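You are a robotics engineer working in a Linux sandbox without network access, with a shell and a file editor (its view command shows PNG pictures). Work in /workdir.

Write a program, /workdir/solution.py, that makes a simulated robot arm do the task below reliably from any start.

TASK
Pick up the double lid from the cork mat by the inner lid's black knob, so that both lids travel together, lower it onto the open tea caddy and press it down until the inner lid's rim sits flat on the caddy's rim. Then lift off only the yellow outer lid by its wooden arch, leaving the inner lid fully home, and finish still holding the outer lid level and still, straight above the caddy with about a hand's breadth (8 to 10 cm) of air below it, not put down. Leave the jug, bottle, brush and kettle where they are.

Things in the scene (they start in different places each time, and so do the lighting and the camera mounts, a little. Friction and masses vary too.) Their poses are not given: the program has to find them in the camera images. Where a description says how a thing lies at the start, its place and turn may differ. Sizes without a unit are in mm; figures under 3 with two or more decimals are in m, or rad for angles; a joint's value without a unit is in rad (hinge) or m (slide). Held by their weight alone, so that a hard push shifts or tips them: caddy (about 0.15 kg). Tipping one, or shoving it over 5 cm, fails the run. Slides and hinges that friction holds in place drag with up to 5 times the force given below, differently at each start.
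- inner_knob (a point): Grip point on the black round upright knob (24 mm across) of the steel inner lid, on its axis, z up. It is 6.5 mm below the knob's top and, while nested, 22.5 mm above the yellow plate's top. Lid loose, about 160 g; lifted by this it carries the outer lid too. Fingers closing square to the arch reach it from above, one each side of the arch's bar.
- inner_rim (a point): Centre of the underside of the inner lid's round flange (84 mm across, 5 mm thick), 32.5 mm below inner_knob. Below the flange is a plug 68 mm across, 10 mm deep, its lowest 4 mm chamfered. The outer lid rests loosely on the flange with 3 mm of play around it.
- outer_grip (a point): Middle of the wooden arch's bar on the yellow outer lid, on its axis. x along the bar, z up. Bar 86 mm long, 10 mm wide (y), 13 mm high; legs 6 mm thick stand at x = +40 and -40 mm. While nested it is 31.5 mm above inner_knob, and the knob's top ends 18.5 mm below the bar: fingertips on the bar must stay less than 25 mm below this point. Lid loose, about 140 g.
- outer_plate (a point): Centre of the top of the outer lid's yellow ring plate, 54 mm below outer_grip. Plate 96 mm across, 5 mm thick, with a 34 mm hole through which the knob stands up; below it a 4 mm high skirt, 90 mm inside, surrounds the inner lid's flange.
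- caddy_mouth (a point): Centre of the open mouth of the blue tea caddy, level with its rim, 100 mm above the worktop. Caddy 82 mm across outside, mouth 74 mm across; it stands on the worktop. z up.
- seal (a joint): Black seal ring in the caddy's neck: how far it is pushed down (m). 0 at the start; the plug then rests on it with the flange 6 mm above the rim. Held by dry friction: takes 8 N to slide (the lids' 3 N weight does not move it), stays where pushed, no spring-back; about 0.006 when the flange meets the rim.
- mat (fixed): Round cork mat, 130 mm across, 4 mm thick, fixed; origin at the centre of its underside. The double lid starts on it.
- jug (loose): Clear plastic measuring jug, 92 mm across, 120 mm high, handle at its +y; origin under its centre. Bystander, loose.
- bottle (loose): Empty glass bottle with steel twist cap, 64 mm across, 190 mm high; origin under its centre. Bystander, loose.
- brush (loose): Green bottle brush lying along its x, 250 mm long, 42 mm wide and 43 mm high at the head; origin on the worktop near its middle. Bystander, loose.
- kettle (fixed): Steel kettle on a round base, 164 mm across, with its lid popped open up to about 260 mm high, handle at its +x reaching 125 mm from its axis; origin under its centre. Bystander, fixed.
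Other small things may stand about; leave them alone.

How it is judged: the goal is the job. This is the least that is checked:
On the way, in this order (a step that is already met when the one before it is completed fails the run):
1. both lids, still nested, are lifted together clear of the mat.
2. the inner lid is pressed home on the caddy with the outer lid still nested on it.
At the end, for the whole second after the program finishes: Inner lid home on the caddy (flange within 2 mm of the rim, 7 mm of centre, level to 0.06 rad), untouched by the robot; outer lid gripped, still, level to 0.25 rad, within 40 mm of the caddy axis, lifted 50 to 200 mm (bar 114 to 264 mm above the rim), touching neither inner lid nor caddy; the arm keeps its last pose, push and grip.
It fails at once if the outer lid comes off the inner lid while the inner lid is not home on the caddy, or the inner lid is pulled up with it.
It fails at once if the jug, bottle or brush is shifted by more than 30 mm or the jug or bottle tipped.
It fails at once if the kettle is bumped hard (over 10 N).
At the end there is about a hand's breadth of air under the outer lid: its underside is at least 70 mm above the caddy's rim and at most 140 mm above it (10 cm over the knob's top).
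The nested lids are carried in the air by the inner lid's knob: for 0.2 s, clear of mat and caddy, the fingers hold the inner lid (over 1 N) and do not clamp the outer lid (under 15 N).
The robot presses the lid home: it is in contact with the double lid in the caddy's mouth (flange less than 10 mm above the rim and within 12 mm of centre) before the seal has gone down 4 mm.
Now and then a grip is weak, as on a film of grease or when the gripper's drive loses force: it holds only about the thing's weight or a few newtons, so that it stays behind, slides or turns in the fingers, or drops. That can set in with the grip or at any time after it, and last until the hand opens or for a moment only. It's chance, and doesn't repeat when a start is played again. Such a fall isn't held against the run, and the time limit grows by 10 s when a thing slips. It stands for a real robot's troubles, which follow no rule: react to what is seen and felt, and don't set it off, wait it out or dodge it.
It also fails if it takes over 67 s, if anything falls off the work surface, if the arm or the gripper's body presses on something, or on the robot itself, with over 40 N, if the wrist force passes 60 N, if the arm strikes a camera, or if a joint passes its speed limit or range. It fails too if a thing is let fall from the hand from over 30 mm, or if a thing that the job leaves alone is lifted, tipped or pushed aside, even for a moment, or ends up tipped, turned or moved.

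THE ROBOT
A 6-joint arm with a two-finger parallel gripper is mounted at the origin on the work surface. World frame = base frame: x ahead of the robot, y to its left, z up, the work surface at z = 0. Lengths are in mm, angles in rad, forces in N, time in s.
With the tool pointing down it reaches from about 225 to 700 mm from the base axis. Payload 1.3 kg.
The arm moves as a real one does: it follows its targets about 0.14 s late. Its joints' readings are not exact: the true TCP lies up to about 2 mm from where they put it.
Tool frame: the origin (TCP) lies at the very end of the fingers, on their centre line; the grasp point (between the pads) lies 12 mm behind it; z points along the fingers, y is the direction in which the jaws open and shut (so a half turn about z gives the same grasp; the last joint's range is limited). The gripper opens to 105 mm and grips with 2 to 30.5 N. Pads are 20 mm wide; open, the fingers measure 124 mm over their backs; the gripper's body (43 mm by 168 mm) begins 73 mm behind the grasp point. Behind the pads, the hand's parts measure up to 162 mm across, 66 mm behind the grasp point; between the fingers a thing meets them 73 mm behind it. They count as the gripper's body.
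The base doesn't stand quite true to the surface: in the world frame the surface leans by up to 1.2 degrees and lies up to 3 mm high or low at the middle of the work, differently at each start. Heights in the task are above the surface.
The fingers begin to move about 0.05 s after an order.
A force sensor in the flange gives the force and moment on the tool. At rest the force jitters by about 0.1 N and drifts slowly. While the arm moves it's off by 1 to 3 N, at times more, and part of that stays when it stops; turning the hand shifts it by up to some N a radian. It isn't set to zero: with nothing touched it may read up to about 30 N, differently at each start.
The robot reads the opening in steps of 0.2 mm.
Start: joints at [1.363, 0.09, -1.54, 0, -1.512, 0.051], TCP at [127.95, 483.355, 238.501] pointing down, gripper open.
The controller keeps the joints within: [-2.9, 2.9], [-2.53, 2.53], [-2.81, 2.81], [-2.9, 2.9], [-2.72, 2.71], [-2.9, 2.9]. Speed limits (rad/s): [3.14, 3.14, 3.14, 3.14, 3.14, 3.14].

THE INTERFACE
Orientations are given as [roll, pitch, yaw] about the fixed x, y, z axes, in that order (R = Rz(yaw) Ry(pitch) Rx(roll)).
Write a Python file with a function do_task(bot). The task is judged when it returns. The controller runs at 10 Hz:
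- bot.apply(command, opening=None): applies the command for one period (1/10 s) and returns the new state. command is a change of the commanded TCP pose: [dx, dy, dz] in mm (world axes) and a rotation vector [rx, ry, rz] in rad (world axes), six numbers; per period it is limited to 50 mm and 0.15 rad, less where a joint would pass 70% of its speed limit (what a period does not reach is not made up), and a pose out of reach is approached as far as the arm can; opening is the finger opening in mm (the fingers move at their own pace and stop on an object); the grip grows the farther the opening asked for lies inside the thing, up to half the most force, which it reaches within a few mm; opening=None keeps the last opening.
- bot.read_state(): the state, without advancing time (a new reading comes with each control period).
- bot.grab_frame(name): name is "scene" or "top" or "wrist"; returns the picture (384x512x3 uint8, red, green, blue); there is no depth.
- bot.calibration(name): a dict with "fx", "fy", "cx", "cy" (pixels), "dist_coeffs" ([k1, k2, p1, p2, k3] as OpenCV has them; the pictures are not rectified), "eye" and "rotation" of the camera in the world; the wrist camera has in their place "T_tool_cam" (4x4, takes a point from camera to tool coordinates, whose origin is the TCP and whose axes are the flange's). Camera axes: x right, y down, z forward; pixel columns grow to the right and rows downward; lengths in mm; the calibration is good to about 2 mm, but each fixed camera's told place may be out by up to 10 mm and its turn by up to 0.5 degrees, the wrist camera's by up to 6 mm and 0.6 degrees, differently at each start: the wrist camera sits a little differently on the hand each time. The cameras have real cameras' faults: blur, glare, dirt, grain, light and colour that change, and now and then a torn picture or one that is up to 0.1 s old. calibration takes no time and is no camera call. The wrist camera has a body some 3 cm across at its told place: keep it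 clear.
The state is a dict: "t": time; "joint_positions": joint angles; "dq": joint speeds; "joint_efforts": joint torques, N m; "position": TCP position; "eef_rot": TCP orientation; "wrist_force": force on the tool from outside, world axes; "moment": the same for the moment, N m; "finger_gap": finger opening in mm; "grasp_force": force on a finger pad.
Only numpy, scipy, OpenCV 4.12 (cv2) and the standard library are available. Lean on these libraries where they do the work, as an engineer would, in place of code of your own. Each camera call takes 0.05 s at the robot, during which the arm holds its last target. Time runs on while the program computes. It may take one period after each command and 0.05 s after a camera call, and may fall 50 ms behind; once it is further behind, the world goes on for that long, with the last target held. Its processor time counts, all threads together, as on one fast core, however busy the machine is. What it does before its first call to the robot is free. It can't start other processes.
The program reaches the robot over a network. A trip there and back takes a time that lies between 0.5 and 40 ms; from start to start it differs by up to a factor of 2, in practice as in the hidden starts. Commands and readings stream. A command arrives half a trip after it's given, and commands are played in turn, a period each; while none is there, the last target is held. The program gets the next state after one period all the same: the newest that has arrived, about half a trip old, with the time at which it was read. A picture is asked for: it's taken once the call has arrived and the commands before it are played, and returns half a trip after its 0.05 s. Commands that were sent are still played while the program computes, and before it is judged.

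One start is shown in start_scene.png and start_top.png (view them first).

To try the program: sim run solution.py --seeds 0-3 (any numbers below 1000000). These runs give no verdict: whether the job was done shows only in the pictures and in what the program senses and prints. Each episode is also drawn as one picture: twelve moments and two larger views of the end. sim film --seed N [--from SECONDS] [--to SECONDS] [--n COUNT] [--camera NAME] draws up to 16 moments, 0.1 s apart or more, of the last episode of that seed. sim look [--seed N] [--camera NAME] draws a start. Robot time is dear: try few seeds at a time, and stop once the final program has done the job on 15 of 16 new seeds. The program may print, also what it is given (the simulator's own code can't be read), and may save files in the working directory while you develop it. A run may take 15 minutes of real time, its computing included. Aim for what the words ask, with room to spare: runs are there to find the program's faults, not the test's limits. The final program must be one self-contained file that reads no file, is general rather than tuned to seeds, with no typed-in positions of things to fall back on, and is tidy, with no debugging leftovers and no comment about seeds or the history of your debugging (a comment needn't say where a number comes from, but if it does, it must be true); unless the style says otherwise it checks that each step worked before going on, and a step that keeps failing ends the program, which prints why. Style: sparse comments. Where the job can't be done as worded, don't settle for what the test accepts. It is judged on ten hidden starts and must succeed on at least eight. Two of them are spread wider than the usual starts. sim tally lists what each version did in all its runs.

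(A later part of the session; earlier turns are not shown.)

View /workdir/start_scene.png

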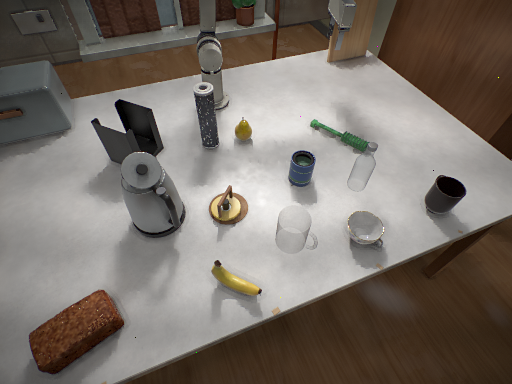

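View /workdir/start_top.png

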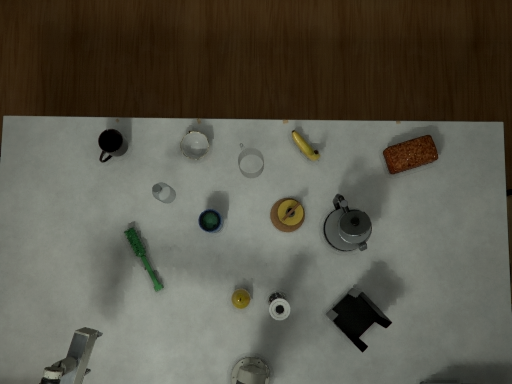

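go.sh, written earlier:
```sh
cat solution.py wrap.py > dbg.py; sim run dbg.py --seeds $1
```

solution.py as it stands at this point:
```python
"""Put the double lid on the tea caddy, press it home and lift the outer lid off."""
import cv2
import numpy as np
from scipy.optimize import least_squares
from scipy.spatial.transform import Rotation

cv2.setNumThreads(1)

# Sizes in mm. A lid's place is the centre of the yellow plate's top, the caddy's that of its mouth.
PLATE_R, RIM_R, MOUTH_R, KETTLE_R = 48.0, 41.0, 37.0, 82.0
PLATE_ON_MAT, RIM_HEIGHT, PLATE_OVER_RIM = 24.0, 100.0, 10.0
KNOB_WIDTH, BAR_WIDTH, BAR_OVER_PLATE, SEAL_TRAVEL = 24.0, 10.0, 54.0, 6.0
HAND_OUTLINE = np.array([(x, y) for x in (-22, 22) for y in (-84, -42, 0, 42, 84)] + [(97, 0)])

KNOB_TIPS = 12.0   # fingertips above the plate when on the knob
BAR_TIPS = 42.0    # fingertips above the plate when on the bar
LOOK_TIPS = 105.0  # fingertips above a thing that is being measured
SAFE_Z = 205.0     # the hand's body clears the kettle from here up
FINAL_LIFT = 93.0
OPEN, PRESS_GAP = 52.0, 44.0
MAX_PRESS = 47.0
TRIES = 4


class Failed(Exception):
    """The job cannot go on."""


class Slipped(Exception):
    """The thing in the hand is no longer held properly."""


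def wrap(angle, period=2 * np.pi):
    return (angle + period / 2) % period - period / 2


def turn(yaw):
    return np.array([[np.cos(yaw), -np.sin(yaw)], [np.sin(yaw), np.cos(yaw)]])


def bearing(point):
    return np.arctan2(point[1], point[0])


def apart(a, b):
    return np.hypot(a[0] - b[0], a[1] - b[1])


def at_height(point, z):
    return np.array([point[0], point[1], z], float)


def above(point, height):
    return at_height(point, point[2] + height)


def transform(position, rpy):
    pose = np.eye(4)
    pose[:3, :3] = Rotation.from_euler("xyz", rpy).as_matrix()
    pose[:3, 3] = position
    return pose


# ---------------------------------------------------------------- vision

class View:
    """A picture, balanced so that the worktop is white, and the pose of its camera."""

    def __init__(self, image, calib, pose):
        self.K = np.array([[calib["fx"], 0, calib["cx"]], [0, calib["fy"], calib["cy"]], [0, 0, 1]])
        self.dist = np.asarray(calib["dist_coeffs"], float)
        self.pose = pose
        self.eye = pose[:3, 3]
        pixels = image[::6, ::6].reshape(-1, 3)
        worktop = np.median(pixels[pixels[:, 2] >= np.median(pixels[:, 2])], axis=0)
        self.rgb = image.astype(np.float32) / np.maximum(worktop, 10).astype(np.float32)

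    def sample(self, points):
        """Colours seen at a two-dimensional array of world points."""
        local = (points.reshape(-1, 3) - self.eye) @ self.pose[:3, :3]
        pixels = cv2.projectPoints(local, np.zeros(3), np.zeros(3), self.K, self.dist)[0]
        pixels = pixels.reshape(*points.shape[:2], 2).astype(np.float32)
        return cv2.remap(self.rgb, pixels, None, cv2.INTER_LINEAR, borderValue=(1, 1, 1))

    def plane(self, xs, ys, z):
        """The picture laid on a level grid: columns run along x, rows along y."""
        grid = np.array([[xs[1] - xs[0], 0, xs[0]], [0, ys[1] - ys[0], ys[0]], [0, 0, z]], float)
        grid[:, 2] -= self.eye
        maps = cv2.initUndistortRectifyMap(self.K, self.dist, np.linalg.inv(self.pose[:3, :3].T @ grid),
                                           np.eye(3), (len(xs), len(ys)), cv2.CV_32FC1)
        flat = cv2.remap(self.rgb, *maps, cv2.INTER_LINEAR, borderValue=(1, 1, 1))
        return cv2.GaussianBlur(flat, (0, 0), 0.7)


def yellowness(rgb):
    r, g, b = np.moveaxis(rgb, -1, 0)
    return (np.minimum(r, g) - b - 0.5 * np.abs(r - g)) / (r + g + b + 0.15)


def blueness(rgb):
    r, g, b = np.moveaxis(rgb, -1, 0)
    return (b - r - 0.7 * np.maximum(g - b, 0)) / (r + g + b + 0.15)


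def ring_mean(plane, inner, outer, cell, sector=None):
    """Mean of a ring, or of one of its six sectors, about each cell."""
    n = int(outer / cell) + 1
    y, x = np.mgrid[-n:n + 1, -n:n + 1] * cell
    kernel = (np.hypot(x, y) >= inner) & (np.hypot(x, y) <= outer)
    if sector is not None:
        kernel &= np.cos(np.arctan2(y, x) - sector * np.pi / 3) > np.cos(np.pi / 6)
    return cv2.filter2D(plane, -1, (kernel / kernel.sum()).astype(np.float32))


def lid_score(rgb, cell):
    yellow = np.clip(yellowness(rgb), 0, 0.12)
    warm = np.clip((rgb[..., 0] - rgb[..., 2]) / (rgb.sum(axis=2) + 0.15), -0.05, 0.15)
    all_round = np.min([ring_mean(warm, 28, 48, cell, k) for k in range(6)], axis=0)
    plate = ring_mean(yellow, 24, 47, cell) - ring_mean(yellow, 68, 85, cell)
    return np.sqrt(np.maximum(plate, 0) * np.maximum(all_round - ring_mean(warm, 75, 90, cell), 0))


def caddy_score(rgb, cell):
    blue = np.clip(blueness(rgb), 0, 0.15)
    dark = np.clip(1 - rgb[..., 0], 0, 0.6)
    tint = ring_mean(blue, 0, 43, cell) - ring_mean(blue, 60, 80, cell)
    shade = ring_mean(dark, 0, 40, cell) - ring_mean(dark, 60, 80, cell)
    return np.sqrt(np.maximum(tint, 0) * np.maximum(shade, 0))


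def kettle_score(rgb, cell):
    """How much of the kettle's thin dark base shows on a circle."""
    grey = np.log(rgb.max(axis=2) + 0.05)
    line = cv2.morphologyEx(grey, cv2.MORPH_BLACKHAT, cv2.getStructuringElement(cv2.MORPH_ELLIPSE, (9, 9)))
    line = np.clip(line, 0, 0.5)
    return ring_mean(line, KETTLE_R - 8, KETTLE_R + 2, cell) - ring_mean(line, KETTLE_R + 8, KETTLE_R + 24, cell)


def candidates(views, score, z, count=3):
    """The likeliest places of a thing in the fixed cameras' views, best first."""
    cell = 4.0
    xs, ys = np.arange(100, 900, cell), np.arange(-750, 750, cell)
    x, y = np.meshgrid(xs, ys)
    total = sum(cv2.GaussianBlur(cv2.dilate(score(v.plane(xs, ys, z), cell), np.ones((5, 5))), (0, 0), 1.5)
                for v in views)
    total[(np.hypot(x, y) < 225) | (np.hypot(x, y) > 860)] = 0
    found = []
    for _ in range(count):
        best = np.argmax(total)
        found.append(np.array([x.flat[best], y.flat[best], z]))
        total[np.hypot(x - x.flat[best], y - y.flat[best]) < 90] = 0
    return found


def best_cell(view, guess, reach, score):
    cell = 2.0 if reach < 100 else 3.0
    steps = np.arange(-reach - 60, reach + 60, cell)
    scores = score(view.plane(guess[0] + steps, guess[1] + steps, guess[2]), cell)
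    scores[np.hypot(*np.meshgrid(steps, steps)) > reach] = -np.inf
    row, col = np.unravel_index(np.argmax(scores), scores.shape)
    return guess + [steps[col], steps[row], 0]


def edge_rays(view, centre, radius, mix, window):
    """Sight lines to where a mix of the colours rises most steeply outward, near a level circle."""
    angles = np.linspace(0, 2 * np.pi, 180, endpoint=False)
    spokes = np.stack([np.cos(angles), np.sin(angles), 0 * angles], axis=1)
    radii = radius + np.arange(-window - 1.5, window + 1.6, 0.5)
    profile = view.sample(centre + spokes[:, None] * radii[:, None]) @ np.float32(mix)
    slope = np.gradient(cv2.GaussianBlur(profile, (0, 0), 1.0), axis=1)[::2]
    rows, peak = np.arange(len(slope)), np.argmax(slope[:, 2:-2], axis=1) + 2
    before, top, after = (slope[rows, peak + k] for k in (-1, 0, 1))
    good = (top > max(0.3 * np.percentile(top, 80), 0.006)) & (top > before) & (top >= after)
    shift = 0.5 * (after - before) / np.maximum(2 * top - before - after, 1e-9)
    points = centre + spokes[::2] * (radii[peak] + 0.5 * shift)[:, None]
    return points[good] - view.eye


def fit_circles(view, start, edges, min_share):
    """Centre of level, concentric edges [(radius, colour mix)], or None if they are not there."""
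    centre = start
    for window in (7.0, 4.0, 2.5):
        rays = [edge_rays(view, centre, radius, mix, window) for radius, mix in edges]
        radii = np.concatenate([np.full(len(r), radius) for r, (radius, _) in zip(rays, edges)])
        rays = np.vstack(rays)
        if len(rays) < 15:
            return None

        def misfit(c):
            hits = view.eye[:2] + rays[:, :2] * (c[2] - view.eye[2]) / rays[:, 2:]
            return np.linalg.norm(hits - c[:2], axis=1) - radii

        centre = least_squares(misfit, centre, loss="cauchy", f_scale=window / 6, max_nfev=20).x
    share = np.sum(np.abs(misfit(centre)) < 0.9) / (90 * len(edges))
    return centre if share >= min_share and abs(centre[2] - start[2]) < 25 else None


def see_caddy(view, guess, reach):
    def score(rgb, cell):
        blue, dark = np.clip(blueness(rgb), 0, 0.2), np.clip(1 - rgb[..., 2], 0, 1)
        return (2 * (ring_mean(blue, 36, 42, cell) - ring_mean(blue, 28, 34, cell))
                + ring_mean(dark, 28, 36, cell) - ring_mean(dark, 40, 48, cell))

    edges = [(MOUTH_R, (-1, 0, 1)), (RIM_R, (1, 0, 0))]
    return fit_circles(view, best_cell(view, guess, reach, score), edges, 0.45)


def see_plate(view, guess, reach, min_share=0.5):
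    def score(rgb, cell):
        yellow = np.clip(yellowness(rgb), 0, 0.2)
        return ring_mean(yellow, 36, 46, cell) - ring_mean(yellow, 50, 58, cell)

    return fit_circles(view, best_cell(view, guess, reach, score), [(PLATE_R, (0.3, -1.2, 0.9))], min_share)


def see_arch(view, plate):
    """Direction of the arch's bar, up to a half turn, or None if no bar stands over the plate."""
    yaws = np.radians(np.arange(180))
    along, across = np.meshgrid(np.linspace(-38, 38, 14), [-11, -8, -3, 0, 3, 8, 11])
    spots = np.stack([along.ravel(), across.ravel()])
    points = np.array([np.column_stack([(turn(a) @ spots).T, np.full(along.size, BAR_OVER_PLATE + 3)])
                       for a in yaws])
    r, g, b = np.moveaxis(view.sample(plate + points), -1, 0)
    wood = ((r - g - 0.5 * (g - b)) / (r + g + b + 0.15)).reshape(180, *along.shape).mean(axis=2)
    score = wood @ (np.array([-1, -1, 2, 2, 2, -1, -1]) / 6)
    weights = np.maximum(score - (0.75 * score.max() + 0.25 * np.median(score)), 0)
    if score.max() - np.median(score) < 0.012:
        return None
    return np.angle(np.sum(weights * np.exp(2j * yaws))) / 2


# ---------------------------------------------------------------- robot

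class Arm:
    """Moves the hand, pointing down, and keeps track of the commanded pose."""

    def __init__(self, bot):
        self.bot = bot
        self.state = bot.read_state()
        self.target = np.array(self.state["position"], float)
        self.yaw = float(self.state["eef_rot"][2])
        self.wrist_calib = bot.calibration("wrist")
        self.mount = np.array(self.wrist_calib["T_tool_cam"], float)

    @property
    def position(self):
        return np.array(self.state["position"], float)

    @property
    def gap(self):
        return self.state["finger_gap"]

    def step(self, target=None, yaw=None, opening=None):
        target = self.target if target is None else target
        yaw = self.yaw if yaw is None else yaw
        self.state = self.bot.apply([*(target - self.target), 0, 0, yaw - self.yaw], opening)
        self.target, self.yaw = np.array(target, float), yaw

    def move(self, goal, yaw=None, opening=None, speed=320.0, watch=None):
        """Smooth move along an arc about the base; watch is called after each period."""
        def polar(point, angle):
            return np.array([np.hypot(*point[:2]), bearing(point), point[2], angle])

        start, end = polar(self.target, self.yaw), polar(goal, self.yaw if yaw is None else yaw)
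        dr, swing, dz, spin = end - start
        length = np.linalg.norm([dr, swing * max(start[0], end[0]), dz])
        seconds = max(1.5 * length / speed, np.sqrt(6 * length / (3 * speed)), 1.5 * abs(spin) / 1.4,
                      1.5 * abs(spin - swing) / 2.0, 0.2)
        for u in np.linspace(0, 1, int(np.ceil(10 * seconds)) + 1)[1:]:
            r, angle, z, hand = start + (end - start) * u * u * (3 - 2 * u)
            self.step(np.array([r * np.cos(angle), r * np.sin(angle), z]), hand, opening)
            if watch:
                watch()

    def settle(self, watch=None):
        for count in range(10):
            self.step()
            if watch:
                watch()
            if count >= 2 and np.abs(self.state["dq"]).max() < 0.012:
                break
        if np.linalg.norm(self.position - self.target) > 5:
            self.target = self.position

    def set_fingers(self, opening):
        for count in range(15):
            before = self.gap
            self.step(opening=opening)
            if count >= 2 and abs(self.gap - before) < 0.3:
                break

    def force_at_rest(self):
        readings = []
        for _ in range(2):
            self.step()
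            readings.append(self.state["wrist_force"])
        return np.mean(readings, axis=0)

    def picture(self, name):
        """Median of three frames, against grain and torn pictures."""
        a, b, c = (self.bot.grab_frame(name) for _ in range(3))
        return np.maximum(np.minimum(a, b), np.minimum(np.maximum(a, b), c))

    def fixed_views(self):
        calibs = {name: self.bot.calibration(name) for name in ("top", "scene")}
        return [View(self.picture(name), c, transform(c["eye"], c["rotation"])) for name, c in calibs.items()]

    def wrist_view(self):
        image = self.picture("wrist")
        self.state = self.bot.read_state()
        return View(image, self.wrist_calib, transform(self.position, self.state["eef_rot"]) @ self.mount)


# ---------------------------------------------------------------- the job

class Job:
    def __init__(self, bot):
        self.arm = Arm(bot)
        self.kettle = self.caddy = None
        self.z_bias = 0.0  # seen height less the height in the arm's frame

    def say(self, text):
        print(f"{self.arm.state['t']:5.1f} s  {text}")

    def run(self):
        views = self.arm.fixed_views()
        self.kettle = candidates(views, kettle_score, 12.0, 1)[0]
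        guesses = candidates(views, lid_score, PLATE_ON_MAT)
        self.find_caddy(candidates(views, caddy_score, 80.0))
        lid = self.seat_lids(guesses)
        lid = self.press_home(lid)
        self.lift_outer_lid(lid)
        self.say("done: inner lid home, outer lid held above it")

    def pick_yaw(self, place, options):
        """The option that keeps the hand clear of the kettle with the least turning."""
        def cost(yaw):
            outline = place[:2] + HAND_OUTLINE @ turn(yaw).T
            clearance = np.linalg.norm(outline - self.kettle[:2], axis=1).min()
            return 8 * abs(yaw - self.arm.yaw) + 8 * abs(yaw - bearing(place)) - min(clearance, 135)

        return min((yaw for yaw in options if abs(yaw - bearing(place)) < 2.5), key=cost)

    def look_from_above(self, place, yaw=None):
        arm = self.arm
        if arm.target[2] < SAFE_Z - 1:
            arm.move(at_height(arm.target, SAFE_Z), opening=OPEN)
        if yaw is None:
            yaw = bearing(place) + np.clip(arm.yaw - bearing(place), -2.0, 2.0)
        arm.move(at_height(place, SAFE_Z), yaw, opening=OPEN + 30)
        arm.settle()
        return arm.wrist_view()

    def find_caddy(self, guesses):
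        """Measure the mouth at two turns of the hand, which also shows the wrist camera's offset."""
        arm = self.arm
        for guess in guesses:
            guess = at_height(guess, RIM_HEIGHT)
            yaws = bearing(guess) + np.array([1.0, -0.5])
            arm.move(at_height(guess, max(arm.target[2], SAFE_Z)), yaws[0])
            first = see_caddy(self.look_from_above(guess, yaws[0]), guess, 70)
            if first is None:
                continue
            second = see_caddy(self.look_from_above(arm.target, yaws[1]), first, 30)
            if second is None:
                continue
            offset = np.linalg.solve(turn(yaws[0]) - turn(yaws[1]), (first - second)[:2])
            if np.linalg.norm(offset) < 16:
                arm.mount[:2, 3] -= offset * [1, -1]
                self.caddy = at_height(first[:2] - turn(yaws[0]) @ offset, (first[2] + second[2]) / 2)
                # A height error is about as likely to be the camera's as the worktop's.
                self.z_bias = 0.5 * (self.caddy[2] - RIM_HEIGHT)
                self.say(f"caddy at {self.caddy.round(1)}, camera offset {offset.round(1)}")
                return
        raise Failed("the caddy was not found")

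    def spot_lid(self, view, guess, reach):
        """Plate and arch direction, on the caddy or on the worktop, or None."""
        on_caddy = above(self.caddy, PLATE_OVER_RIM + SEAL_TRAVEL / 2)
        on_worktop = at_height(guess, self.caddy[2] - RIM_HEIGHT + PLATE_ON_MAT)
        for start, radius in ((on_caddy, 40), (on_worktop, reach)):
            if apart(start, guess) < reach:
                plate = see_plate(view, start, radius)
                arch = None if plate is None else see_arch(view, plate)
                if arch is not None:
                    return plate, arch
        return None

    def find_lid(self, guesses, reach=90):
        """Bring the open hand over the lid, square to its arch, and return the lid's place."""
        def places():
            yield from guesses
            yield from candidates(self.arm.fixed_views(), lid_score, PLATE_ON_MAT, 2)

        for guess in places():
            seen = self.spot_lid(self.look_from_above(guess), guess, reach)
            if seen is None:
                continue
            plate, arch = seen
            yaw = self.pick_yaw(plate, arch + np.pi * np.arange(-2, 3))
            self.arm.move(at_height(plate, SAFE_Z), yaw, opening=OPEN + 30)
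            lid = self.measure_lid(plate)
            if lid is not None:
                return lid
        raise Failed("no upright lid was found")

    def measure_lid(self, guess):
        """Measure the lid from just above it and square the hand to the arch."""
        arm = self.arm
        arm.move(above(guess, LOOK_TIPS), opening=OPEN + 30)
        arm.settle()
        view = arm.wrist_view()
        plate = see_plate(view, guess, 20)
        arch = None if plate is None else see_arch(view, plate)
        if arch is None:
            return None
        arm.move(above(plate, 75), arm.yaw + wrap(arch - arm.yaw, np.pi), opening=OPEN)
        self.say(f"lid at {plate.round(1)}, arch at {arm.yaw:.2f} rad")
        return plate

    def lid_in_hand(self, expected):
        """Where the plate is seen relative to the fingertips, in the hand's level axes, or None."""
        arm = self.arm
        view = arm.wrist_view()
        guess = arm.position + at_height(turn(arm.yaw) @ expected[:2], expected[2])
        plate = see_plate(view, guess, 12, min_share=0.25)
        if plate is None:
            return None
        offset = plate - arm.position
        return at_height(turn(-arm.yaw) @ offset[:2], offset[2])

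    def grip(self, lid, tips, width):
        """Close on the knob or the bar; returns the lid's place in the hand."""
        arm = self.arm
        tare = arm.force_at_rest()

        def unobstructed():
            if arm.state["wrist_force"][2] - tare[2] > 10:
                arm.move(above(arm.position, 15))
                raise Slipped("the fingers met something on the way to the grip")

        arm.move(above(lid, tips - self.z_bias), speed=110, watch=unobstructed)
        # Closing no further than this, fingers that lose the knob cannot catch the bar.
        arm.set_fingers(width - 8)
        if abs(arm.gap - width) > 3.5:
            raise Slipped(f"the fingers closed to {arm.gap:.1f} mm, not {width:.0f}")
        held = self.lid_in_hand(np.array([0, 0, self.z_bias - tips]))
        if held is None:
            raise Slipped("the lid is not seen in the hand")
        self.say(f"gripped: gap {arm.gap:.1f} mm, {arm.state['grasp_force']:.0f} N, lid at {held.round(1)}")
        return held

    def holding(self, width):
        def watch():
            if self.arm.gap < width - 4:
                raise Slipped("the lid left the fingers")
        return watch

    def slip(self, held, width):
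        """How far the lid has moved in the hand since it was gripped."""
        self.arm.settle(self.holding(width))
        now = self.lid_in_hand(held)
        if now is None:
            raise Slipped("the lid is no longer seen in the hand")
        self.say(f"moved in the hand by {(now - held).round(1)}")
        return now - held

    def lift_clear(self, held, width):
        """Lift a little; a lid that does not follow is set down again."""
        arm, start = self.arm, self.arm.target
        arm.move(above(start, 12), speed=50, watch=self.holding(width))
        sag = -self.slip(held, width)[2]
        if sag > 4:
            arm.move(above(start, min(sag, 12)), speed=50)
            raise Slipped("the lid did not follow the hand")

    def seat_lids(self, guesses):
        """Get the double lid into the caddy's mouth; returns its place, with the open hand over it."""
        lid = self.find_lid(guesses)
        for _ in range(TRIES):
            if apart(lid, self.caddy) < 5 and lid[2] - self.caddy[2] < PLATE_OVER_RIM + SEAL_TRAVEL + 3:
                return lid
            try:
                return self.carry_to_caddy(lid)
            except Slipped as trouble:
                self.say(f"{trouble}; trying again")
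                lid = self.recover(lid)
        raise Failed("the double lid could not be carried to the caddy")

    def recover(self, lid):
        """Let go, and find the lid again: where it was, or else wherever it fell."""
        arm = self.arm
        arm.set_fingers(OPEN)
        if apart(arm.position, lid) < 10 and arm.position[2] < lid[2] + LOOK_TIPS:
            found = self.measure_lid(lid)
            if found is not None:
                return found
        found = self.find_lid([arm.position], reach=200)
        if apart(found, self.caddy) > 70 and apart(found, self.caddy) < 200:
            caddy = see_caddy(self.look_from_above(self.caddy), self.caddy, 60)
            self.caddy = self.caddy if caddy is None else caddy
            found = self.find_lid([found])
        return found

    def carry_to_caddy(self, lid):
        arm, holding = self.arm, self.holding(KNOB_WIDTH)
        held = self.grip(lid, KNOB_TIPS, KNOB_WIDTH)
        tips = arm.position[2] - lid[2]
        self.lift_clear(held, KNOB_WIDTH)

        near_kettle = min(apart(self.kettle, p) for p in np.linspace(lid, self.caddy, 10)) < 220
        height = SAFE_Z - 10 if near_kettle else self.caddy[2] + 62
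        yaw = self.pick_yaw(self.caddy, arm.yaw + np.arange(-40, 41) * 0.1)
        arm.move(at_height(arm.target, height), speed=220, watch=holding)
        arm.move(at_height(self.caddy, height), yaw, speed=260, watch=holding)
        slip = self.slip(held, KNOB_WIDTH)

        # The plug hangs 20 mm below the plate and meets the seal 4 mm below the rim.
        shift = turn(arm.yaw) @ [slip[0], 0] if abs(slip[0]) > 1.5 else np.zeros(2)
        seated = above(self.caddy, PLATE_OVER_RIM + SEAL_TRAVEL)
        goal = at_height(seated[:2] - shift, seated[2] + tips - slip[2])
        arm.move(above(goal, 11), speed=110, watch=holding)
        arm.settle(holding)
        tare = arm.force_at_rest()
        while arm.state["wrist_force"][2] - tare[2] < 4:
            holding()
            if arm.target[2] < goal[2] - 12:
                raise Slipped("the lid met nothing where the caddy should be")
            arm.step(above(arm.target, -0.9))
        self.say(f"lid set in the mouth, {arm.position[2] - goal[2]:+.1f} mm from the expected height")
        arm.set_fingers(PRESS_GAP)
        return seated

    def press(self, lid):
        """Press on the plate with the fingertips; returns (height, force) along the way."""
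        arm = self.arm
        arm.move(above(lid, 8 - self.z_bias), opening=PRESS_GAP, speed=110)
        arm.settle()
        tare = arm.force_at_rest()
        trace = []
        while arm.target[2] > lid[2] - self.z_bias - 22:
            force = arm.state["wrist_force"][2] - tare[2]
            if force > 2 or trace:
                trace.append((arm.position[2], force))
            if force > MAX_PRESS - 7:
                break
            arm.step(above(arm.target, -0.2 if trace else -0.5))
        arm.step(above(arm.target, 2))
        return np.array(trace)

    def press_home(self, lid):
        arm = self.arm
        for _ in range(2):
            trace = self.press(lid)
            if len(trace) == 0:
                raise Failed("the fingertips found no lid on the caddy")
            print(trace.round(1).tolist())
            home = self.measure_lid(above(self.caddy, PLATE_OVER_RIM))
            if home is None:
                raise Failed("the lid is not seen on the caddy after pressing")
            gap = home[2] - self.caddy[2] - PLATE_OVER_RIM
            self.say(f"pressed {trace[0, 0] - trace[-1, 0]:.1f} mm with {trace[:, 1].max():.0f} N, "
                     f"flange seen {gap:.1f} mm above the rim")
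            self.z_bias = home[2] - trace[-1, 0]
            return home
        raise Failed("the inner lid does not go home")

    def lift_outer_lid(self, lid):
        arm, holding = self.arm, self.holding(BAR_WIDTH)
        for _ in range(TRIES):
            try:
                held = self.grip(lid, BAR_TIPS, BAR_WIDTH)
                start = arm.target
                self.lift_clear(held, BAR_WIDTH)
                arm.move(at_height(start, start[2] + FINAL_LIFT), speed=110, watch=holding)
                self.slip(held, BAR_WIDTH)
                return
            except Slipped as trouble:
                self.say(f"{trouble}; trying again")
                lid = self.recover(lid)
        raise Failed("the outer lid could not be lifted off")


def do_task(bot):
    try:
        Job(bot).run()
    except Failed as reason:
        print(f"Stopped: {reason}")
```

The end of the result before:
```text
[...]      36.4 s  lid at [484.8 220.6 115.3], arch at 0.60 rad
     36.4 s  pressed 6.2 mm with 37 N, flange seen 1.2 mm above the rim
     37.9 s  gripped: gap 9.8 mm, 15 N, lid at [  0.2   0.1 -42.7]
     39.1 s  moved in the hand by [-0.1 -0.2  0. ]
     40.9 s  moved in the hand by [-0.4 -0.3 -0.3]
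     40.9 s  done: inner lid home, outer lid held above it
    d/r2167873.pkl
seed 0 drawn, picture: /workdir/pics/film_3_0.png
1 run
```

```bash
cd /workdir; cat > tr.py <<'E'
import pickle,sys,numpy as np
np.set_printoptions(suppress=True,linewidth=200,precision=1,floatmode='fixed')
tr,v=pickle.load(open(sys.argv[1],'rb'));a,b=map(float,sys.argv[2:4]);k=int(sys.argv[4]) if len(sys.argv)>4 else 1
P=np.array([127.955,483.355,238.5]);
for i,(c,o,s) in enumerate(tr):
    P=P+c[:3]
    if a<=s['t']<=b and i%k==0: print(f"{s['t']:.1f}",P,s['position'],s['wrist_force'],s['moment']*10,(np.array(s['eef_rot'])%(2*np.pi)+1)%np.pi*1000-1000,round(s['finger_gap'],1),round(s['grasp_force'],1))
E
python3 tr.py d/r2167873.pkl 17 38 3
```

View /workdir/pics/film_3_0.png

```text
17.5 [484.8 208.7 161.7] [485.0 208.7 165.6] [ 13.5  14.0 -32.5] [ 2.0 -5.1 -1.5] [ -0.1  -1.1 435.4] 23.7 15.2
17.8 [484.8 208.7 147.4] [485.2 208.9 156.7] [ 13.3  14.6 -32.2] [ 2.2 -5.0 -1.5] [  0.0  -5.5 435.6] 23.7 15.2
18.1 [484.8 208.7 142.7] [484.6 208.6 143.8] [ 13.7  14.5 -32.5] [ 2.3 -5.2 -1.6] [ -0.1  -0.1 435.6] 23.7 15.2
18.4 [484.8 208.7 142.7] [484.9 208.8 142.9] [ 13.6  14.4 -32.3] [ 2.2 -5.2 -1.5] [ -0.1  -0.4 435.6] 23.7 15.2
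18.7 [484.8 208.7 140.9] [484.8 208.7 142.1] [ 13.7  14.5 -32.8] [ 2.3 -5.1 -1.5] [ -0.1  -0.3 435.6] 23.7 15.2
19.0 [484.8 208.7 138.2] [484.7 208.7 139.4] [ 13.8  14.1 -32.3] [ 2.2 -5.2 -1.5] [ -0.1   0.1 435.6] 23.7 15.2
19.3 [484.8 208.7 135.5] [484.8 208.7 136.7] [ 13.4  14.7 -32.4] [ 2.3 -5.2 -1.5] [ -0.1   0.0 435.6] 23.7 15.2
19.6 [484.8 208.7 132.8] [484.8 208.7 134.0] [ 14.0  14.6 -32.1] [ 2.3 -5.2 -1.5] [ -0.1   0.0 435.6] 23.7 15.2
19.9 [484.8 208.7 130.1] [485.3 209.0 132.7] [ 12.6  13.8 -28.0] [ 1.7 -3.0 -1.3] [ -0.1  -2.2 435.6] 23.7 15.3
20.2 [484.8 208.7 130.1] [485.0 208.8 130.4] [ 13.8  14.6 -29.2] [ 2.1 -5.1 -1.5] [ -0.1  -0.8 435.6] 43.7 0.0
20.5 [484.8 208.7 127.3] [484.9 208.8 129.4] [ 13.7  14.4 -29.2] [ 2.1 -5.1 -1.5] [ -0.1  -0.5 435.6] 44.0 0.0
20.8 [484.8 208.7 126.3] [484.7 208.7 126.4] [ 14.0  14.5 -29.1] [ 2.2 -5.1 -1.5] [ -0.1   0.3 435.6] 44.0 0.0
21.1 [484.8 208.7 126.3] [484.8 208.7 126.4] [ 13.7  14.4 -29.0] [ 2.2 -5.1 -1.5] [ -0.1  -0.0 435.6] 44.0 0.0
21.4 [484.8 208.7 124.8] [484.8 208.7 125.6] [ 13.6  14.6 -28.7] [ 2.4 -5.0 -1.5] [ -0.1  -0.2 435.6] 44.0 0.0
21.7 [484.8 208.7 123.3] [484.7 208.7 124.0] [ 13.6  14.7 -29.5] [ 2.3 -5.1 -1.5] [  0.0   0.1 435.6] 44.0 0.0
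22.0 [484.8 208.7 121.8] [484.7 208.7 122.5] [ 13.8  14.8 -29.1] [ 2.3 -5.1 -1.5] [  0.0   0.0 435.6] 44.0 0.0
22.3 [484.8 208.7 120.3] [485.2 209.0 122.0] [ 12.7  14.3 -26.1] [ 2.5 -3.2 -1.4] [  0.1  -1.6 435.6] 44.0 1.6
22.6 [484.8 208.7 119.7] [485.6 209.2 121.9] [ 12.6  13.9 -23.3] [ 2.9 -2.4 -1.5] [  0.1  -3.5 435.6] 44.0 2.9
22.9 [484.8 208.7 119.1] [485.9 209.3 121.9] [ 12.4  14.2 -21.6] [ 3.2 -1.6 -1.3] [  0.1  -4.4 435.6] 44.0 3.8
23.2 [484.8 208.7 118.5] [486.2 209.4 121.8] [ 11.8  13.7 -20.6] [ 2.9 -1.3 -1.3] [  0.1  -5.3 435.6] 44.0 4.2
23.5 [484.8 208.7 117.9] [486.4 209.6 121.5] [ 12.1  13.7 -20.6] [ 2.9 -1.3 -1.3] [  0.1  -6.1 435.6] 44.0 4.2
23.8 [484.8 208.7 117.3] [486.5 209.6 120.8] [ 12.3  13.6 -20.8] [ 3.1 -1.7 -1.4] [  0.1  -6.2 435.6] 44.0 4.2
24.1 [484.8 208.7 116.7] [486.4 209.6 120.2] [ 12.2  13.7 -21.1] [ 3.2 -1.7 -1.4] [  0.2  -6.2 435.6] 44.0 4.2
24.4 [484.8 208.7 116.1] [486.5 209.6 119.7] [ 12.3  13.8 -20.9] [ 3.3 -1.6 -1.4] [  0.2  -6.2 435.6] 44.0 4.2
24.7 [484.8 208.7 115.5] [486.5 209.6 119.0] [ 12.2  14.3 -20.7] [ 3.6 -1.5 -1.4] [  0.2  -6.2 435.6] 44.0 4.2
25.0 [484.8 208.7 114.9] [486.5 209.6 118.4] [ 11.7  14.2 -20.8] [ 3.5 -1.4 -1.3] [  0.2  -6.2 435.6] 44.0 4.2
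25.3 [484.8 208.7 114.3] [486.5 209.6 117.8] [ 12.0  14.1 -20.9] [ 3.6 -1.4 -1.3] [  0.2  -6.2 435.6] 44.0 4.2
25.6 [484.8 208.7 113.7] [486.5 209.6 117.2] [ 11.9  14.3 -20.9] [ 3.8 -1.4 -1.3] [  0.2  -6.2 435.6] 44.0 4.2
25.9 [484.8 208.7 113.1] [486.5 209.6 116.6] [ 11.9  14.4 -20.4] [ 3.9 -1.3 -1.3] [  0.2  -6.2 435.6] 44.0 4.2
26.2 [484.8 208.7 112.5] [486.5 209.6 116.0] [ 12.1  14.0 -20.7] [ 4.0 -1.4 -1.3] [  0.2  -6.1 435.6] 44.0 4.2
26.5 [484.8 208.7 111.9] [486.7 209.7 116.0] [ 11.6  13.6 -19.1] [ 3.2 -0.6 -1.2] [  0.2  -7.0 435.6] 44.0 4.9
26.8 [484.8 208.7 111.3] [486.9 209.8 116.0] [ 11.8  13.1 -19.1] [ 3.0 -0.6 -1.2] [  0.2  -8.1 435.6] 44.0 5.1
27.1 [484.8 208.7 110.7] [487.3 209.9 116.0] [ 11.6  13.2 -17.8] [ 3.1 -0.0 -1.2] [  0.2  -9.1 435.6] 44.0 5.8
27.4 [484.8 208.7 110.1] [487.6 210.1 116.0] [ 11.4  13.2 -16.3] [ 3.2  0.5 -1.2] [  0.2 -10.1 435.6] 44.0 6.5
27.7 [484.8 208.7 109.5] [487.8 210.2 115.9] [ 11.2  13.3 -15.2] [ 3.3  1.3 -1.1] [  0.2 -11.1 435.6] 44.0 6.9
28.0 [484.8 208.7 108.9] [487.8 210.2 115.9] [  9.8  12.8 -13.9] [ 3.1  3.5 -0.8] [  0.2 -11.4 435.7] 44.0 7.7
28.3 [484.8 208.7 108.3] [487.9 210.3 115.9] [  8.8  12.9 -12.4] [ 3.0  5.4 -0.6] [  0.3 -11.8 435.7] 44.0 8.5
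28.6 [484.8 208.7 107.7] [488.3 210.5 115.9] [  9.1  12.3 -10.8] [ 2.9  5.3 -0.6] [  0.2 -13.1 435.7] 44.0 9.1
28.9 [484.8 208.7 107.1] [488.7 210.6 115.9] [ 9.7 12.6 -9.8] [ 2.9  4.9 -0.8] [  0.3 -14.4 435.7] 44.0 9.6
29.2 [484.8 208.7 106.5] [489.1 210.8 115.9] [ 9.9 11.8 -8.6] [ 2.9  4.6 -0.8] [  0.3 -15.9 435.7] 44.0 10.1
29.5 [484.8 208.7 105.9] [489.1 210.9 115.9] [ 8.2 12.1 -8.0] [ 2.9  7.0 -0.5] [  0.3 -16.1 435.7] 44.0 10.6
29.8 [484.8 208.7 105.3] [489.6 211.1 115.8] [ 8.6 12.1 -6.8] [ 3.0  6.6 -0.5] [  0.3 -17.6 435.7] 44.0 11.1
30.1 [484.8 208.7 104.7] [490.0 211.3 115.8] [ 9.2 12.0 -5.6] [ 3.2  5.8 -0.6] [  0.3 -19.1 435.7] 44.0 11.6
30.4 [484.8 208.7 104.1] [490.1 211.3 115.8] [ 7.7 11.5 -5.0] [ 3.2  8.3 -0.3] [  0.4 -19.4 435.7] 44.0 12.0
30.7 [484.8 208.7 103.5] [490.5 211.5 115.8] [ 8.7 11.3 -3.7] [ 3.3  7.5 -0.5] [  0.3 -20.9 435.7] 44.0 12.6
31.0 [484.8 208.7 102.9] [491.0 211.7 115.8] [ 8.7 11.2 -2.5] [ 3.4  6.7 -0.6] [  0.4 -22.6 435.7] 44.0 13.1
31.3 [484.8 208.7 102.3] [491.0 211.8 115.8] [ 7.4 11.2 -1.8] [ 3.3  9.1 -0.3] [  0.4 -22.8 435.7] 44.0 13.5
31.6 [484.8 208.7 101.7] [491.5 212.0 115.8] [ 7.9 11.3 -0.7] [ 3.4  8.5 -0.4] [  0.4 -24.3 435.7] 44.0 14.1
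31.9 [484.8 208.7 101.1] [491.9 212.2 115.8] [ 8.2 11.2  0.3] [ 3.5  8.0 -0.6] [  0.4 -25.8 435.7] 44.0 14.6
32.2 [484.8 208.7 100.5] [492.3 212.4 115.8] [ 8.4 11.3  1.3] [ 3.6  7.7 -0.7] [  0.4 -27.2 435.7] 44.0 15.1
32.5 [484.8 208.7  99.9] [492.6 212.5 115.8] [ 8.3 11.4  1.1] [ 3.7  7.6 -0.7] [  0.4 -28.4 435.7] 44.0 15.1
32.8 [484.8 208.7  99.3] [493.0 212.7 115.8] [ 8.1 11.0  3.3] [ 3.8  8.1 -0.7] [  0.4 -29.5 435.7] 44.0 16.0
33.1 [484.8 208.7  98.7] [493.3 212.8 115.8] [ 7.6 11.0  4.1] [ 3.8  8.6 -0.7] [  0.5 -30.6 435.6] 44.0 16.5
33.4 [484.8 208.7  98.1] [493.6 213.0 115.8] [ 8.1 10.9  5.1] [ 3.9  8.7 -0.7] [  0.5 -31.7 435.6] 44.0 17.0
33.7 [484.8 208.7  97.5] [493.9 213.1 115.7] [ 7.6 10.9  5.8] [ 3.9  9.1 -0.7] [  0.5 -32.8 435.7] 44.0 17.5
34.0 [484.8 208.7  96.9] [494.2 213.3 115.7] [ 7.7 10.6  7.1] [ 3.8  9.3 -0.7] [  0.5 -34.0 435.6] 44.0 18.0
34.3 [484.8 208.7  96.3] [494.6 213.5 115.7] [ 7.4 10.6  8.2] [ 3.8  9.7 -0.7] [  0.5 -35.1 435.6] 44.0 18.5
34.6 [484.8 208.7 113.6] [494.9 211.6 116.2] [16.7  9.7 -2.8] [-0.6 -8.3 -1.6] [ -4.3 -32.5 436.4] 66.7 13.1
34.9 [484.8 208.7 168.9] [481.1 206.9 132.3] [ 13.6  15.3 -30.1] [ 2.1 -5.3 -1.6] [ -0.3  17.9 435.4] 82.0 0.0
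35.2 [484.8 208.7 215.2] [482.9 207.8 188.3] [ 14.1  13.8 -29.5] [ 2.3 -5.3 -1.5] [ -0.2  14.3 435.6] 82.0 0.0
35.5 [484.8 208.7 219.4] [484.3 208.5 215.7] [ 13.2  14.4 -29.2] [ 2.1 -5.2 -1.6] [ -0.1   4.5 435.6] 82.0 0.0
36.0 [484.8 212.9 209.2] [485.3 210.1 219.0] [ 13.7  14.3 -29.2] [ 2.0 -5.0 -1.5] [  0.0  -3.5 451.8] 59.5 0.0
36.4 [484.9 220.6 190.6] [486.1 218.8 202.6] [ 12.3  14.3 -29.2] [ 2.5 -5.0 -1.5] [ -0.9 -10.1 566.1] 52.1 0.0
36.6 [484.9 220.6 189.2] [485.3 220.8 192.4] [ 12.7  15.3 -29.3] [ 2.6 -5.2 -1.6] [ -0.4  -3.3 602.0] 52.1 0.0
37.0 [484.9 220.6 174.3] [485.0 220.7 182.2] [ 13.3  15.8 -28.7] [ 2.6 -5.3 -1.7] [ -0.1  -0.9 602.9] 52.1 0.0
37.2 [484.9 220.6 159.5] [484.7 220.5 165.0] [ 13.0  15.1 -29.1] [ 2.6 -5.3 -1.7] [  0.1   0.6 602.9] 52.1 0.0
37.5 [484.9 220.6 158.1] [484.8 220.6 158.3] [ 13.3  15.2 -29.1] [ 2.5 -5.3 -1.6] [  0.1   0.2 602.9] 29.2 0.0
```

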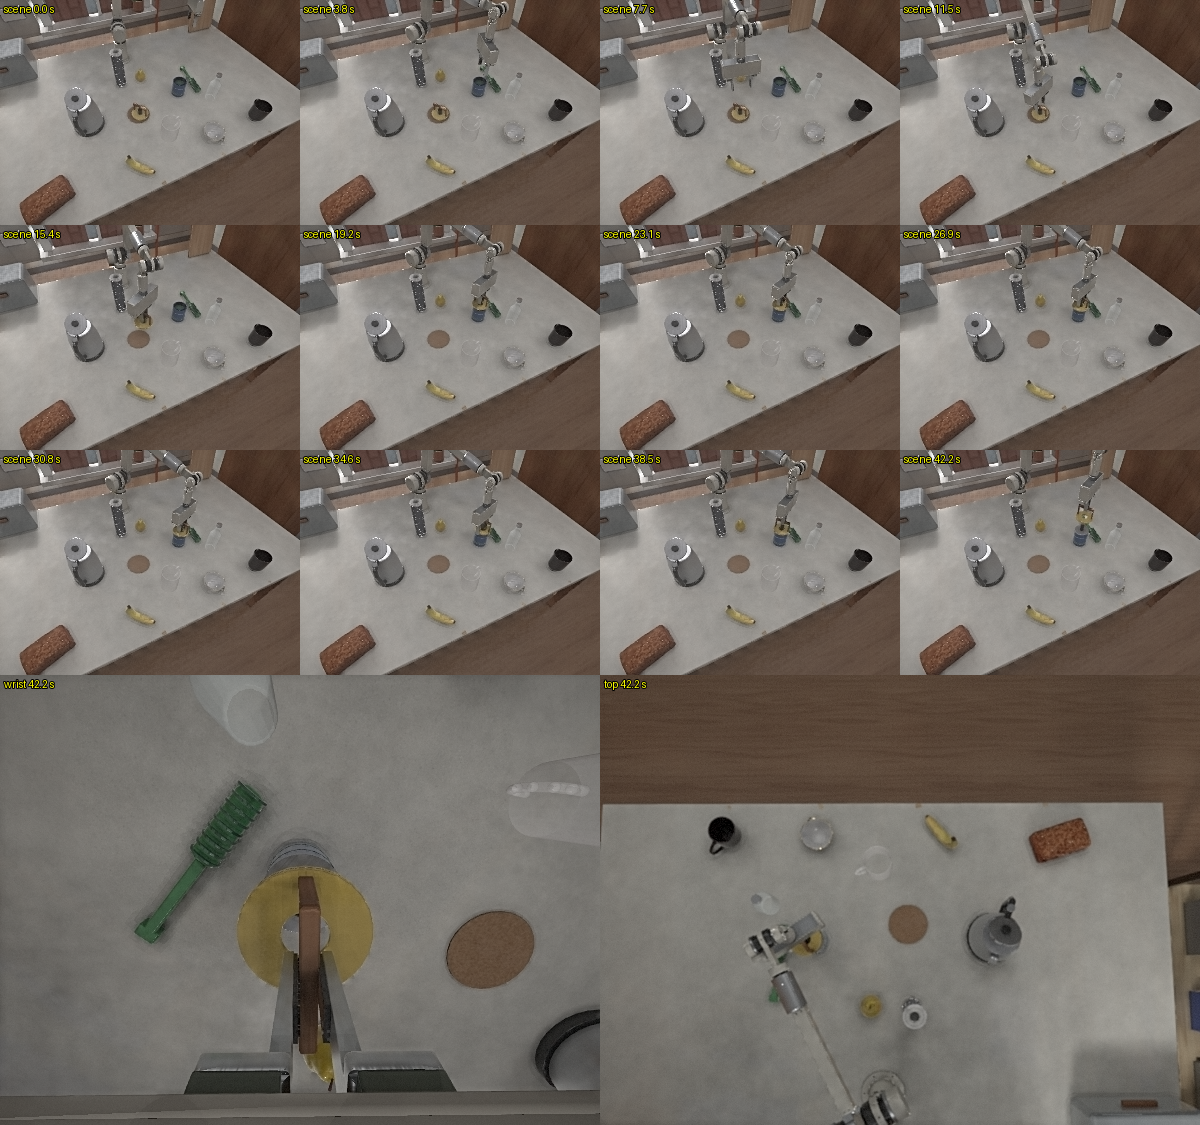

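```bash
cd /workdir; python3 - <<'E'
s=open('solution.py').read()
def rep(a,b):
    global s
    assert s.count(a)==1,a
    s=s.replace(a,b)
def between(a,b,new):
    global s
    i=s.index(a);j=s.index(b,i);s=s[:i]+new+s[j:]
rep('''MAX_PRESS = 47.0
''','''MAX_PRESS = 46.0
CREEP, PITCH = 0.5, 0.0016  # outward creep (mm) and pitch (rad) of the hand per mm that the arm yields
''')
rep('''        self.wrist_calib =''','''        self.lean = np.zeros(2)
        self.wrist_calib =''')
between('    def step(','    def move(','''    def step(self, target=None, yaw=None, opening=None, lean=(0.0, 0.0)):
        target = self.target if target is None else target
        yaw = self.yaw if yaw is None else yaw
        self.state = self.bot.apply([*(target - self.target), *(lean - self.lean), yaw - self.yaw], opening)
        self.target, self.yaw, self.lean = np.array(target, float), yaw, np.array(lean)

''')
between('    def picture(','        """Median','''    def push_down(self, depth, done):
        """Push straight down until done(trace) and unload again; the trace holds (height, force) in contact."""
        tare, start = self.force_at_rest()[2], self.target
        outward = start[:2] / np.hypot(*start[:2])
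        drift, tilt, trace = np.zeros(2), np.zeros(2), []

        def advance(dz):
            # The arm is springy: uncorrected, the hand creeps outward under load and drags the caddy along.
            z = self.target[2] + dz
            give = max(self.position[2] - self.target[2] - 1.4 * max(-dz, 0), 0) if trace else 0
            axis = transform(start, self.state["eef_rot"])[:3, 2]
            drift[:] += 0.15 * (self.position - start)[:2]
            tilt[:] += 0.15 * axis[:2]
            swing = tilt + PITCH * give * outward
            self.step(at_height(start[:2] - drift - CREEP * give * outward, z), lean=(-swing[1], swing[0]))

        while self.target[2] > start[2] - depth and not (trace and done(np.array(trace))):
            advance(-0.9)
            force = self.state["wrist_force"][2] - tare
            if force > 2:
                trace.append((self.position[2], force))
        while self.target[2] < self.position[2] - 1.5 and self.target[2] < start[2]:
            advance(2.0)
        self.step(at_height(start, self.position[2] + 2))
        self.step()
        return np.array(trace)

    def picture(self, name):
''')
rep('''        lid = self.seat_lids(guesses)
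        lid = self.press_home(lid)
        self.lift_outer_lid(lid)
''','''        lid = self.close_caddy(self.find_lid(guesses))
        self.lift_outer_lid(lid)
''')
between('    def seat_lids(','    def recover(','''    def set_down(self, goal, overrun, watch):
        """Lower the held lid until it bears on something; False if it was not felt."""
        arm = self.arm
        arm.move(above(goal, 10), speed=130, watch=watch)
        arm.settle(watch)
        tare = arm.force_at_rest()
        while arm.target[2] > goal[2] - overrun:
            arm.step(above(arm.target, -1.0))
            watch()
            if arm.state["wrist_force"][2] - tare[2] > 3.8:
                return True
        return False

    def close_caddy(self, lid):
        """Get the inner lid home; returns the lid's place, with the open hand over it."""
        pressed = False
        for _ in range(TRIES):
            try:
                in_mouth = apart(lid, self.caddy) < 5 and lid[2] - self.caddy[2] < PLATE_OVER_RIM + SEAL_TRAVEL + 4
                if pressed or not in_mouth:
                    pressed = False
                    lid = self.carry_to_caddy(lid)
            except Slipped as trouble:
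                self.say(f"{trouble}; trying again")
                lid = self.recover(lid)
                continue
            lid, home = self.press(lid)
            if home:
                return lid
            pressed = True
        raise Failed("the inner lid could not be brought home on the caddy")

''')
between('        arm.move(above(goal, 11)','        self.say(f"lid set','''        if not self.set_down(goal, 20, holding):
            raise Failed("the lid met nothing where the caddy should be")
''')
between('    def press(','    def lift_outer','''    def press(self, lid):
        """Press on the plate with the fingertips; returns the lid's new place and whether it is home."""
        def bottomed(trace):
            height, force = trace.T
            still = height < height[-1] + 0.25
            return height[0] - height[-1] > SEAL_TRAVEL - 1.5 and force[-1] - force[still].min() > 5

        arm = self.arm
        arm.move(above(lid, 7 - self.z_bias), opening=PRESS_GAP, speed=110)
        arm.settle()
        trace = arm.push_down(70, lambda t: bottomed(t) or t[-1, 1] > MAX_PRESS)
        lid = self.measure_lid(above(self.caddy, PLATE_OVER_RIM))
        if lid is None or len(trace) == 0:
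            raise Failed("the lid is not on the caddy after pressing")
        gap = lid[2] - self.caddy[2] - PLATE_OVER_RIM
        self.say(f"pressed {trace[0, 0] - trace[-1, 0]:.1f} mm with {trace[:, 1].max():.0f} N, "
                 f"flange seen {gap:.1f} mm above the rim")
        self.z_bias = lid[2] - trace[-1, 0]
        return lid, gap < (6 if bottomed(trace) else 3.5)

''')
rep('''                self.slip(held, BAR_WIDTH)
                return
''','''                slip = self.slip(held, BAR_WIDTH)
                if abs(slip[0]) < 4 and abs(slip[2]) < 3:
                    return
                self.set_down(start - at_height(turn(arm.yaw) @ [slip[0], 0], slip[2]), 5, holding)
                raise Slipped("the outer lid slid in the fingers")
''')
open('solution.py','w').write(s)
E
sh go.sh 1-5
```

```text
seed 1: ran (35.07 s, 0.6 s of it while the program computed)
  peaks (forces smoothed over 0.04 s; joint_speed as a share of its limit): {'wrist_N': 16.69, 'joint_speed': 0.42}
  printed:
      8.5 s  caddy at [ 581.7 -152.    99.3], camera offset [-3.5  2.8]
     12.8 s  lid at [604.3 224.3  22.8], arch at -0.85 rad
     14.7 s  gripped: gap 23.4 mm, 15 N, lid at [  1.1  -0.6 -12.8]
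     15.9 s  moved in the hand by [-0.6  0.1 -0.6]
     19.9 s  moved in the hand by [-1.3  0.1 -1.2]
     22.9 s  lid set in the mouth, -0.8 mm from the expected height
     29.2 s  lid at [ 579.  -153.3  108.5], arch at -0.75 rad
     29.2 s  pressed 6.1 mm with 16 N, flange seen -0.8 mm above the rim
     30.8 s  gripped: gap 9.8 mm, 15 N, lid at [  0.5  -0.5 -44.9]
     32.0 s  moved in the hand by [-0.2  0.1 -0.1]
     33.8 s  moved in the hand by [-0.2  0.2 -0. ]
     33.8 s  done: inner lid home, outer lid held above it
    d/r2169543.pkl
seed 2: ran (38.89 s, 0.59 s of it while the program computed)
  peaks (forces smoothed over 0.04 s; joint_speed as a share of its limit): {'wrist_N': 17.6, 'joint_speed': 0.44}
  printed:
      6.5 s  caddy at [518.3 200.2  99.2], camera offset [-5.3 -2.6]
     12.1 s  lid at [ 631.9 -132.8   19.5], arch at 1.17 rad
     14.0 s  gripped: gap 23.7 mm, 8 N, lid at [  1.1   0.6 -11.4]
     15.2 s  moved in the hand by [ -0.8  -0.  -11.8]
     15.4 s  the lid did not follow the hand; trying again
     17.7 s  lid at [ 631.8 -132.7   20.1], arch at 1.17 rad
     19.6 s  gripped: gap 23.7 mm, 15 N, lid at [  0.7   0.6 -12.1]
     20.8 s  moved in the hand by [ 0.2  0.1 -0.8]
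     24.6 s  moved in the hand by [-1.2 -0.2 -2.2]
     27.1 s  lid set in the mouth, -0.7 mm from the expected height
     33.0 s  lid at [513.  208.2 107.1], arch at 0.52 rad
     33.0 s  pressed 6.1 mm with 17 N, flange seen -2.1 mm above the rim
     34.6 s  gripped: gap 9.8 mm, 15 N, lid at [ -0.2   0.6 -47.3]
     35.8 s  moved in the hand by [-0.1 -0.2  0.1]
     37.5 s  moved in the hand by [-0.2 -0.2  0. ]
     37.5 s  done: inner lid home, outer lid held above it
    d/r2169668.pkl
seed 3: ran (33.77 s, 0.67 s of it while the program computed)
  peaks (forces smoothed over 0.04 s; joint_speed as a share of its limit): {'wrist_N': 18.89, 'joint_speed': 0.42}
  printed:
      7.8 s  caddy at [507.9 -77.   93.9], camera offset [-1.3 -0.9]
     12.3 s  lid at [390.6 189.8  19.5], arch at -0.04 rad
     14.2 s  gripped: gap 23.4 mm, 15 N, lid at [  0.4  -0.6 -16.3]
     15.4 s  moved in the hand by [ 0.1  0.1 -0.2]
     18.8 s  moved in the hand by [-1.7 -0.5 -6.7]
     21.2 s  lid set in the mouth, +0.4 mm from the expected height
     27.9 s  lid at [509.4 -70.8 103.5], arch at -0.09 rad
     27.9 s  pressed 6.2 mm with 18 N, flange seen -0.4 mm above the rim
     29.4 s  gripped: gap 9.8 mm, 15 N, lid at [  0.1  -0.2 -44.9]
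     30.6 s  moved in the hand by [-0.  -0.1  0. ]
     32.4 s  moved in the hand by [-0.  -0.1  0.1]
     32.4 s  done: inner lid home, outer lid held above it
    d/r2169530.pkl
seed 4: ran (31.92 s, 0.61 s of it while the program computed)
  peaks (forces smoothed over 0.04 s; joint_speed as a share of its limit): {'wrist_N': 18.3, 'joint_speed': 0.45}
  printed:
      6.8 s  caddy at [515.7  79.6  95.6], camera offset [-0.5 -1.3]
     11.9 s  lid at [ 473.7 -102.9   22.7], arch at 1.13 rad
     13.8 s  gripped: gap 23.7 mm, 15 N, lid at [ -0.6   0.1 -15.1]
     14.9 s  moved in the hand by [-0.3 -0.2 -1. ]
     17.9 s  moved in the hand by [-0.5 -0.1 -2. ]
     20.4 s  lid set in the mouth, -0.1 mm from the expected height
     26.2 s  lid at [514.4  76.9 104.6], arch at 0.23 rad
     26.2 s  pressed 6.1 mm with 17 N, flange seen -1.0 mm above the rim
     27.7 s  gripped: gap 9.8 mm, 15 N, lid at [ -0.2  -0.2 -51.7]
     28.8 s  moved in the hand by [-0.1  0.  -0. ]
     30.6 s  moved in the hand by [-0.2  0.   0.1]
     30.6 s  done: inner lid home, outer lid held above it
    d/r2169484.pkl
seed 5: ran (41.61 s, 0.3 s of it while the program computed)
  peaks (forces smoothed over 0.04 s; joint_speed as a share of its limit): {'wrist_N': 16.46, 'joint_speed': 0.42}
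  printed:
      8.5 s  caddy at [ 531.1 -224.4   89.7], camera offset [ 3.1 -2.7]
     13.9 s  lid at [500.6 230.8  23.2], arch at -0.11 rad
     15.8 s  gripped: gap 23.4 mm, 15 N, lid at [ -0.3   0.3 -16.9]
     17.0 s  moved in the hand by [-0.1 -0.1 -0.1]
     21.6 s  moved in the hand by [1.  0.1 0.2]
     24.2 s  lid set in the mouth, +2.2 mm from the expected height
     30.3 s  lid at [ 542.8 -225.6  101.5], arch at 1.39 rad
     30.3 s  pressed 6.1 mm with 16 N, flange seen 1.7 mm above the rim
     31.8 s  gripped: gap 9.8 mm, 15 N, lid at [  0.2   0.  -46.7]
     33.0 s  moved in the hand by [-0.1 -0.1 -4.9]
     33.6 s  the lid did not follow the hand; trying again
     35.7 s  lid at [ 542.8 -225.8  101. ], arch at 1.40 rad
     37.3 s  gripped: gap 9.8 mm, 15 N, lid at [  0.3   0.  -46.2]
     38.5 s  moved in the hand by [-0.  0.  0.]
     40.2 s  moved in the hand by [0.2 0.1 0.3]
     40.2 s  done: inner lid home, outer lid held above it
    d/r2170245.pkl
seed 1 drawn, picture: /workdir/pics/film_8_1.png
seed 2 drawn, picture: /workdir/pics/film_8_2.png
seed 3 drawn, picture: /workdir/pics/film_8_3.png
seed 4 drawn, picture: /workdir/pics/film_8_4.png
seed 5 drawn, picture: /workdir/pics/film_8_5.png
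5 run
```

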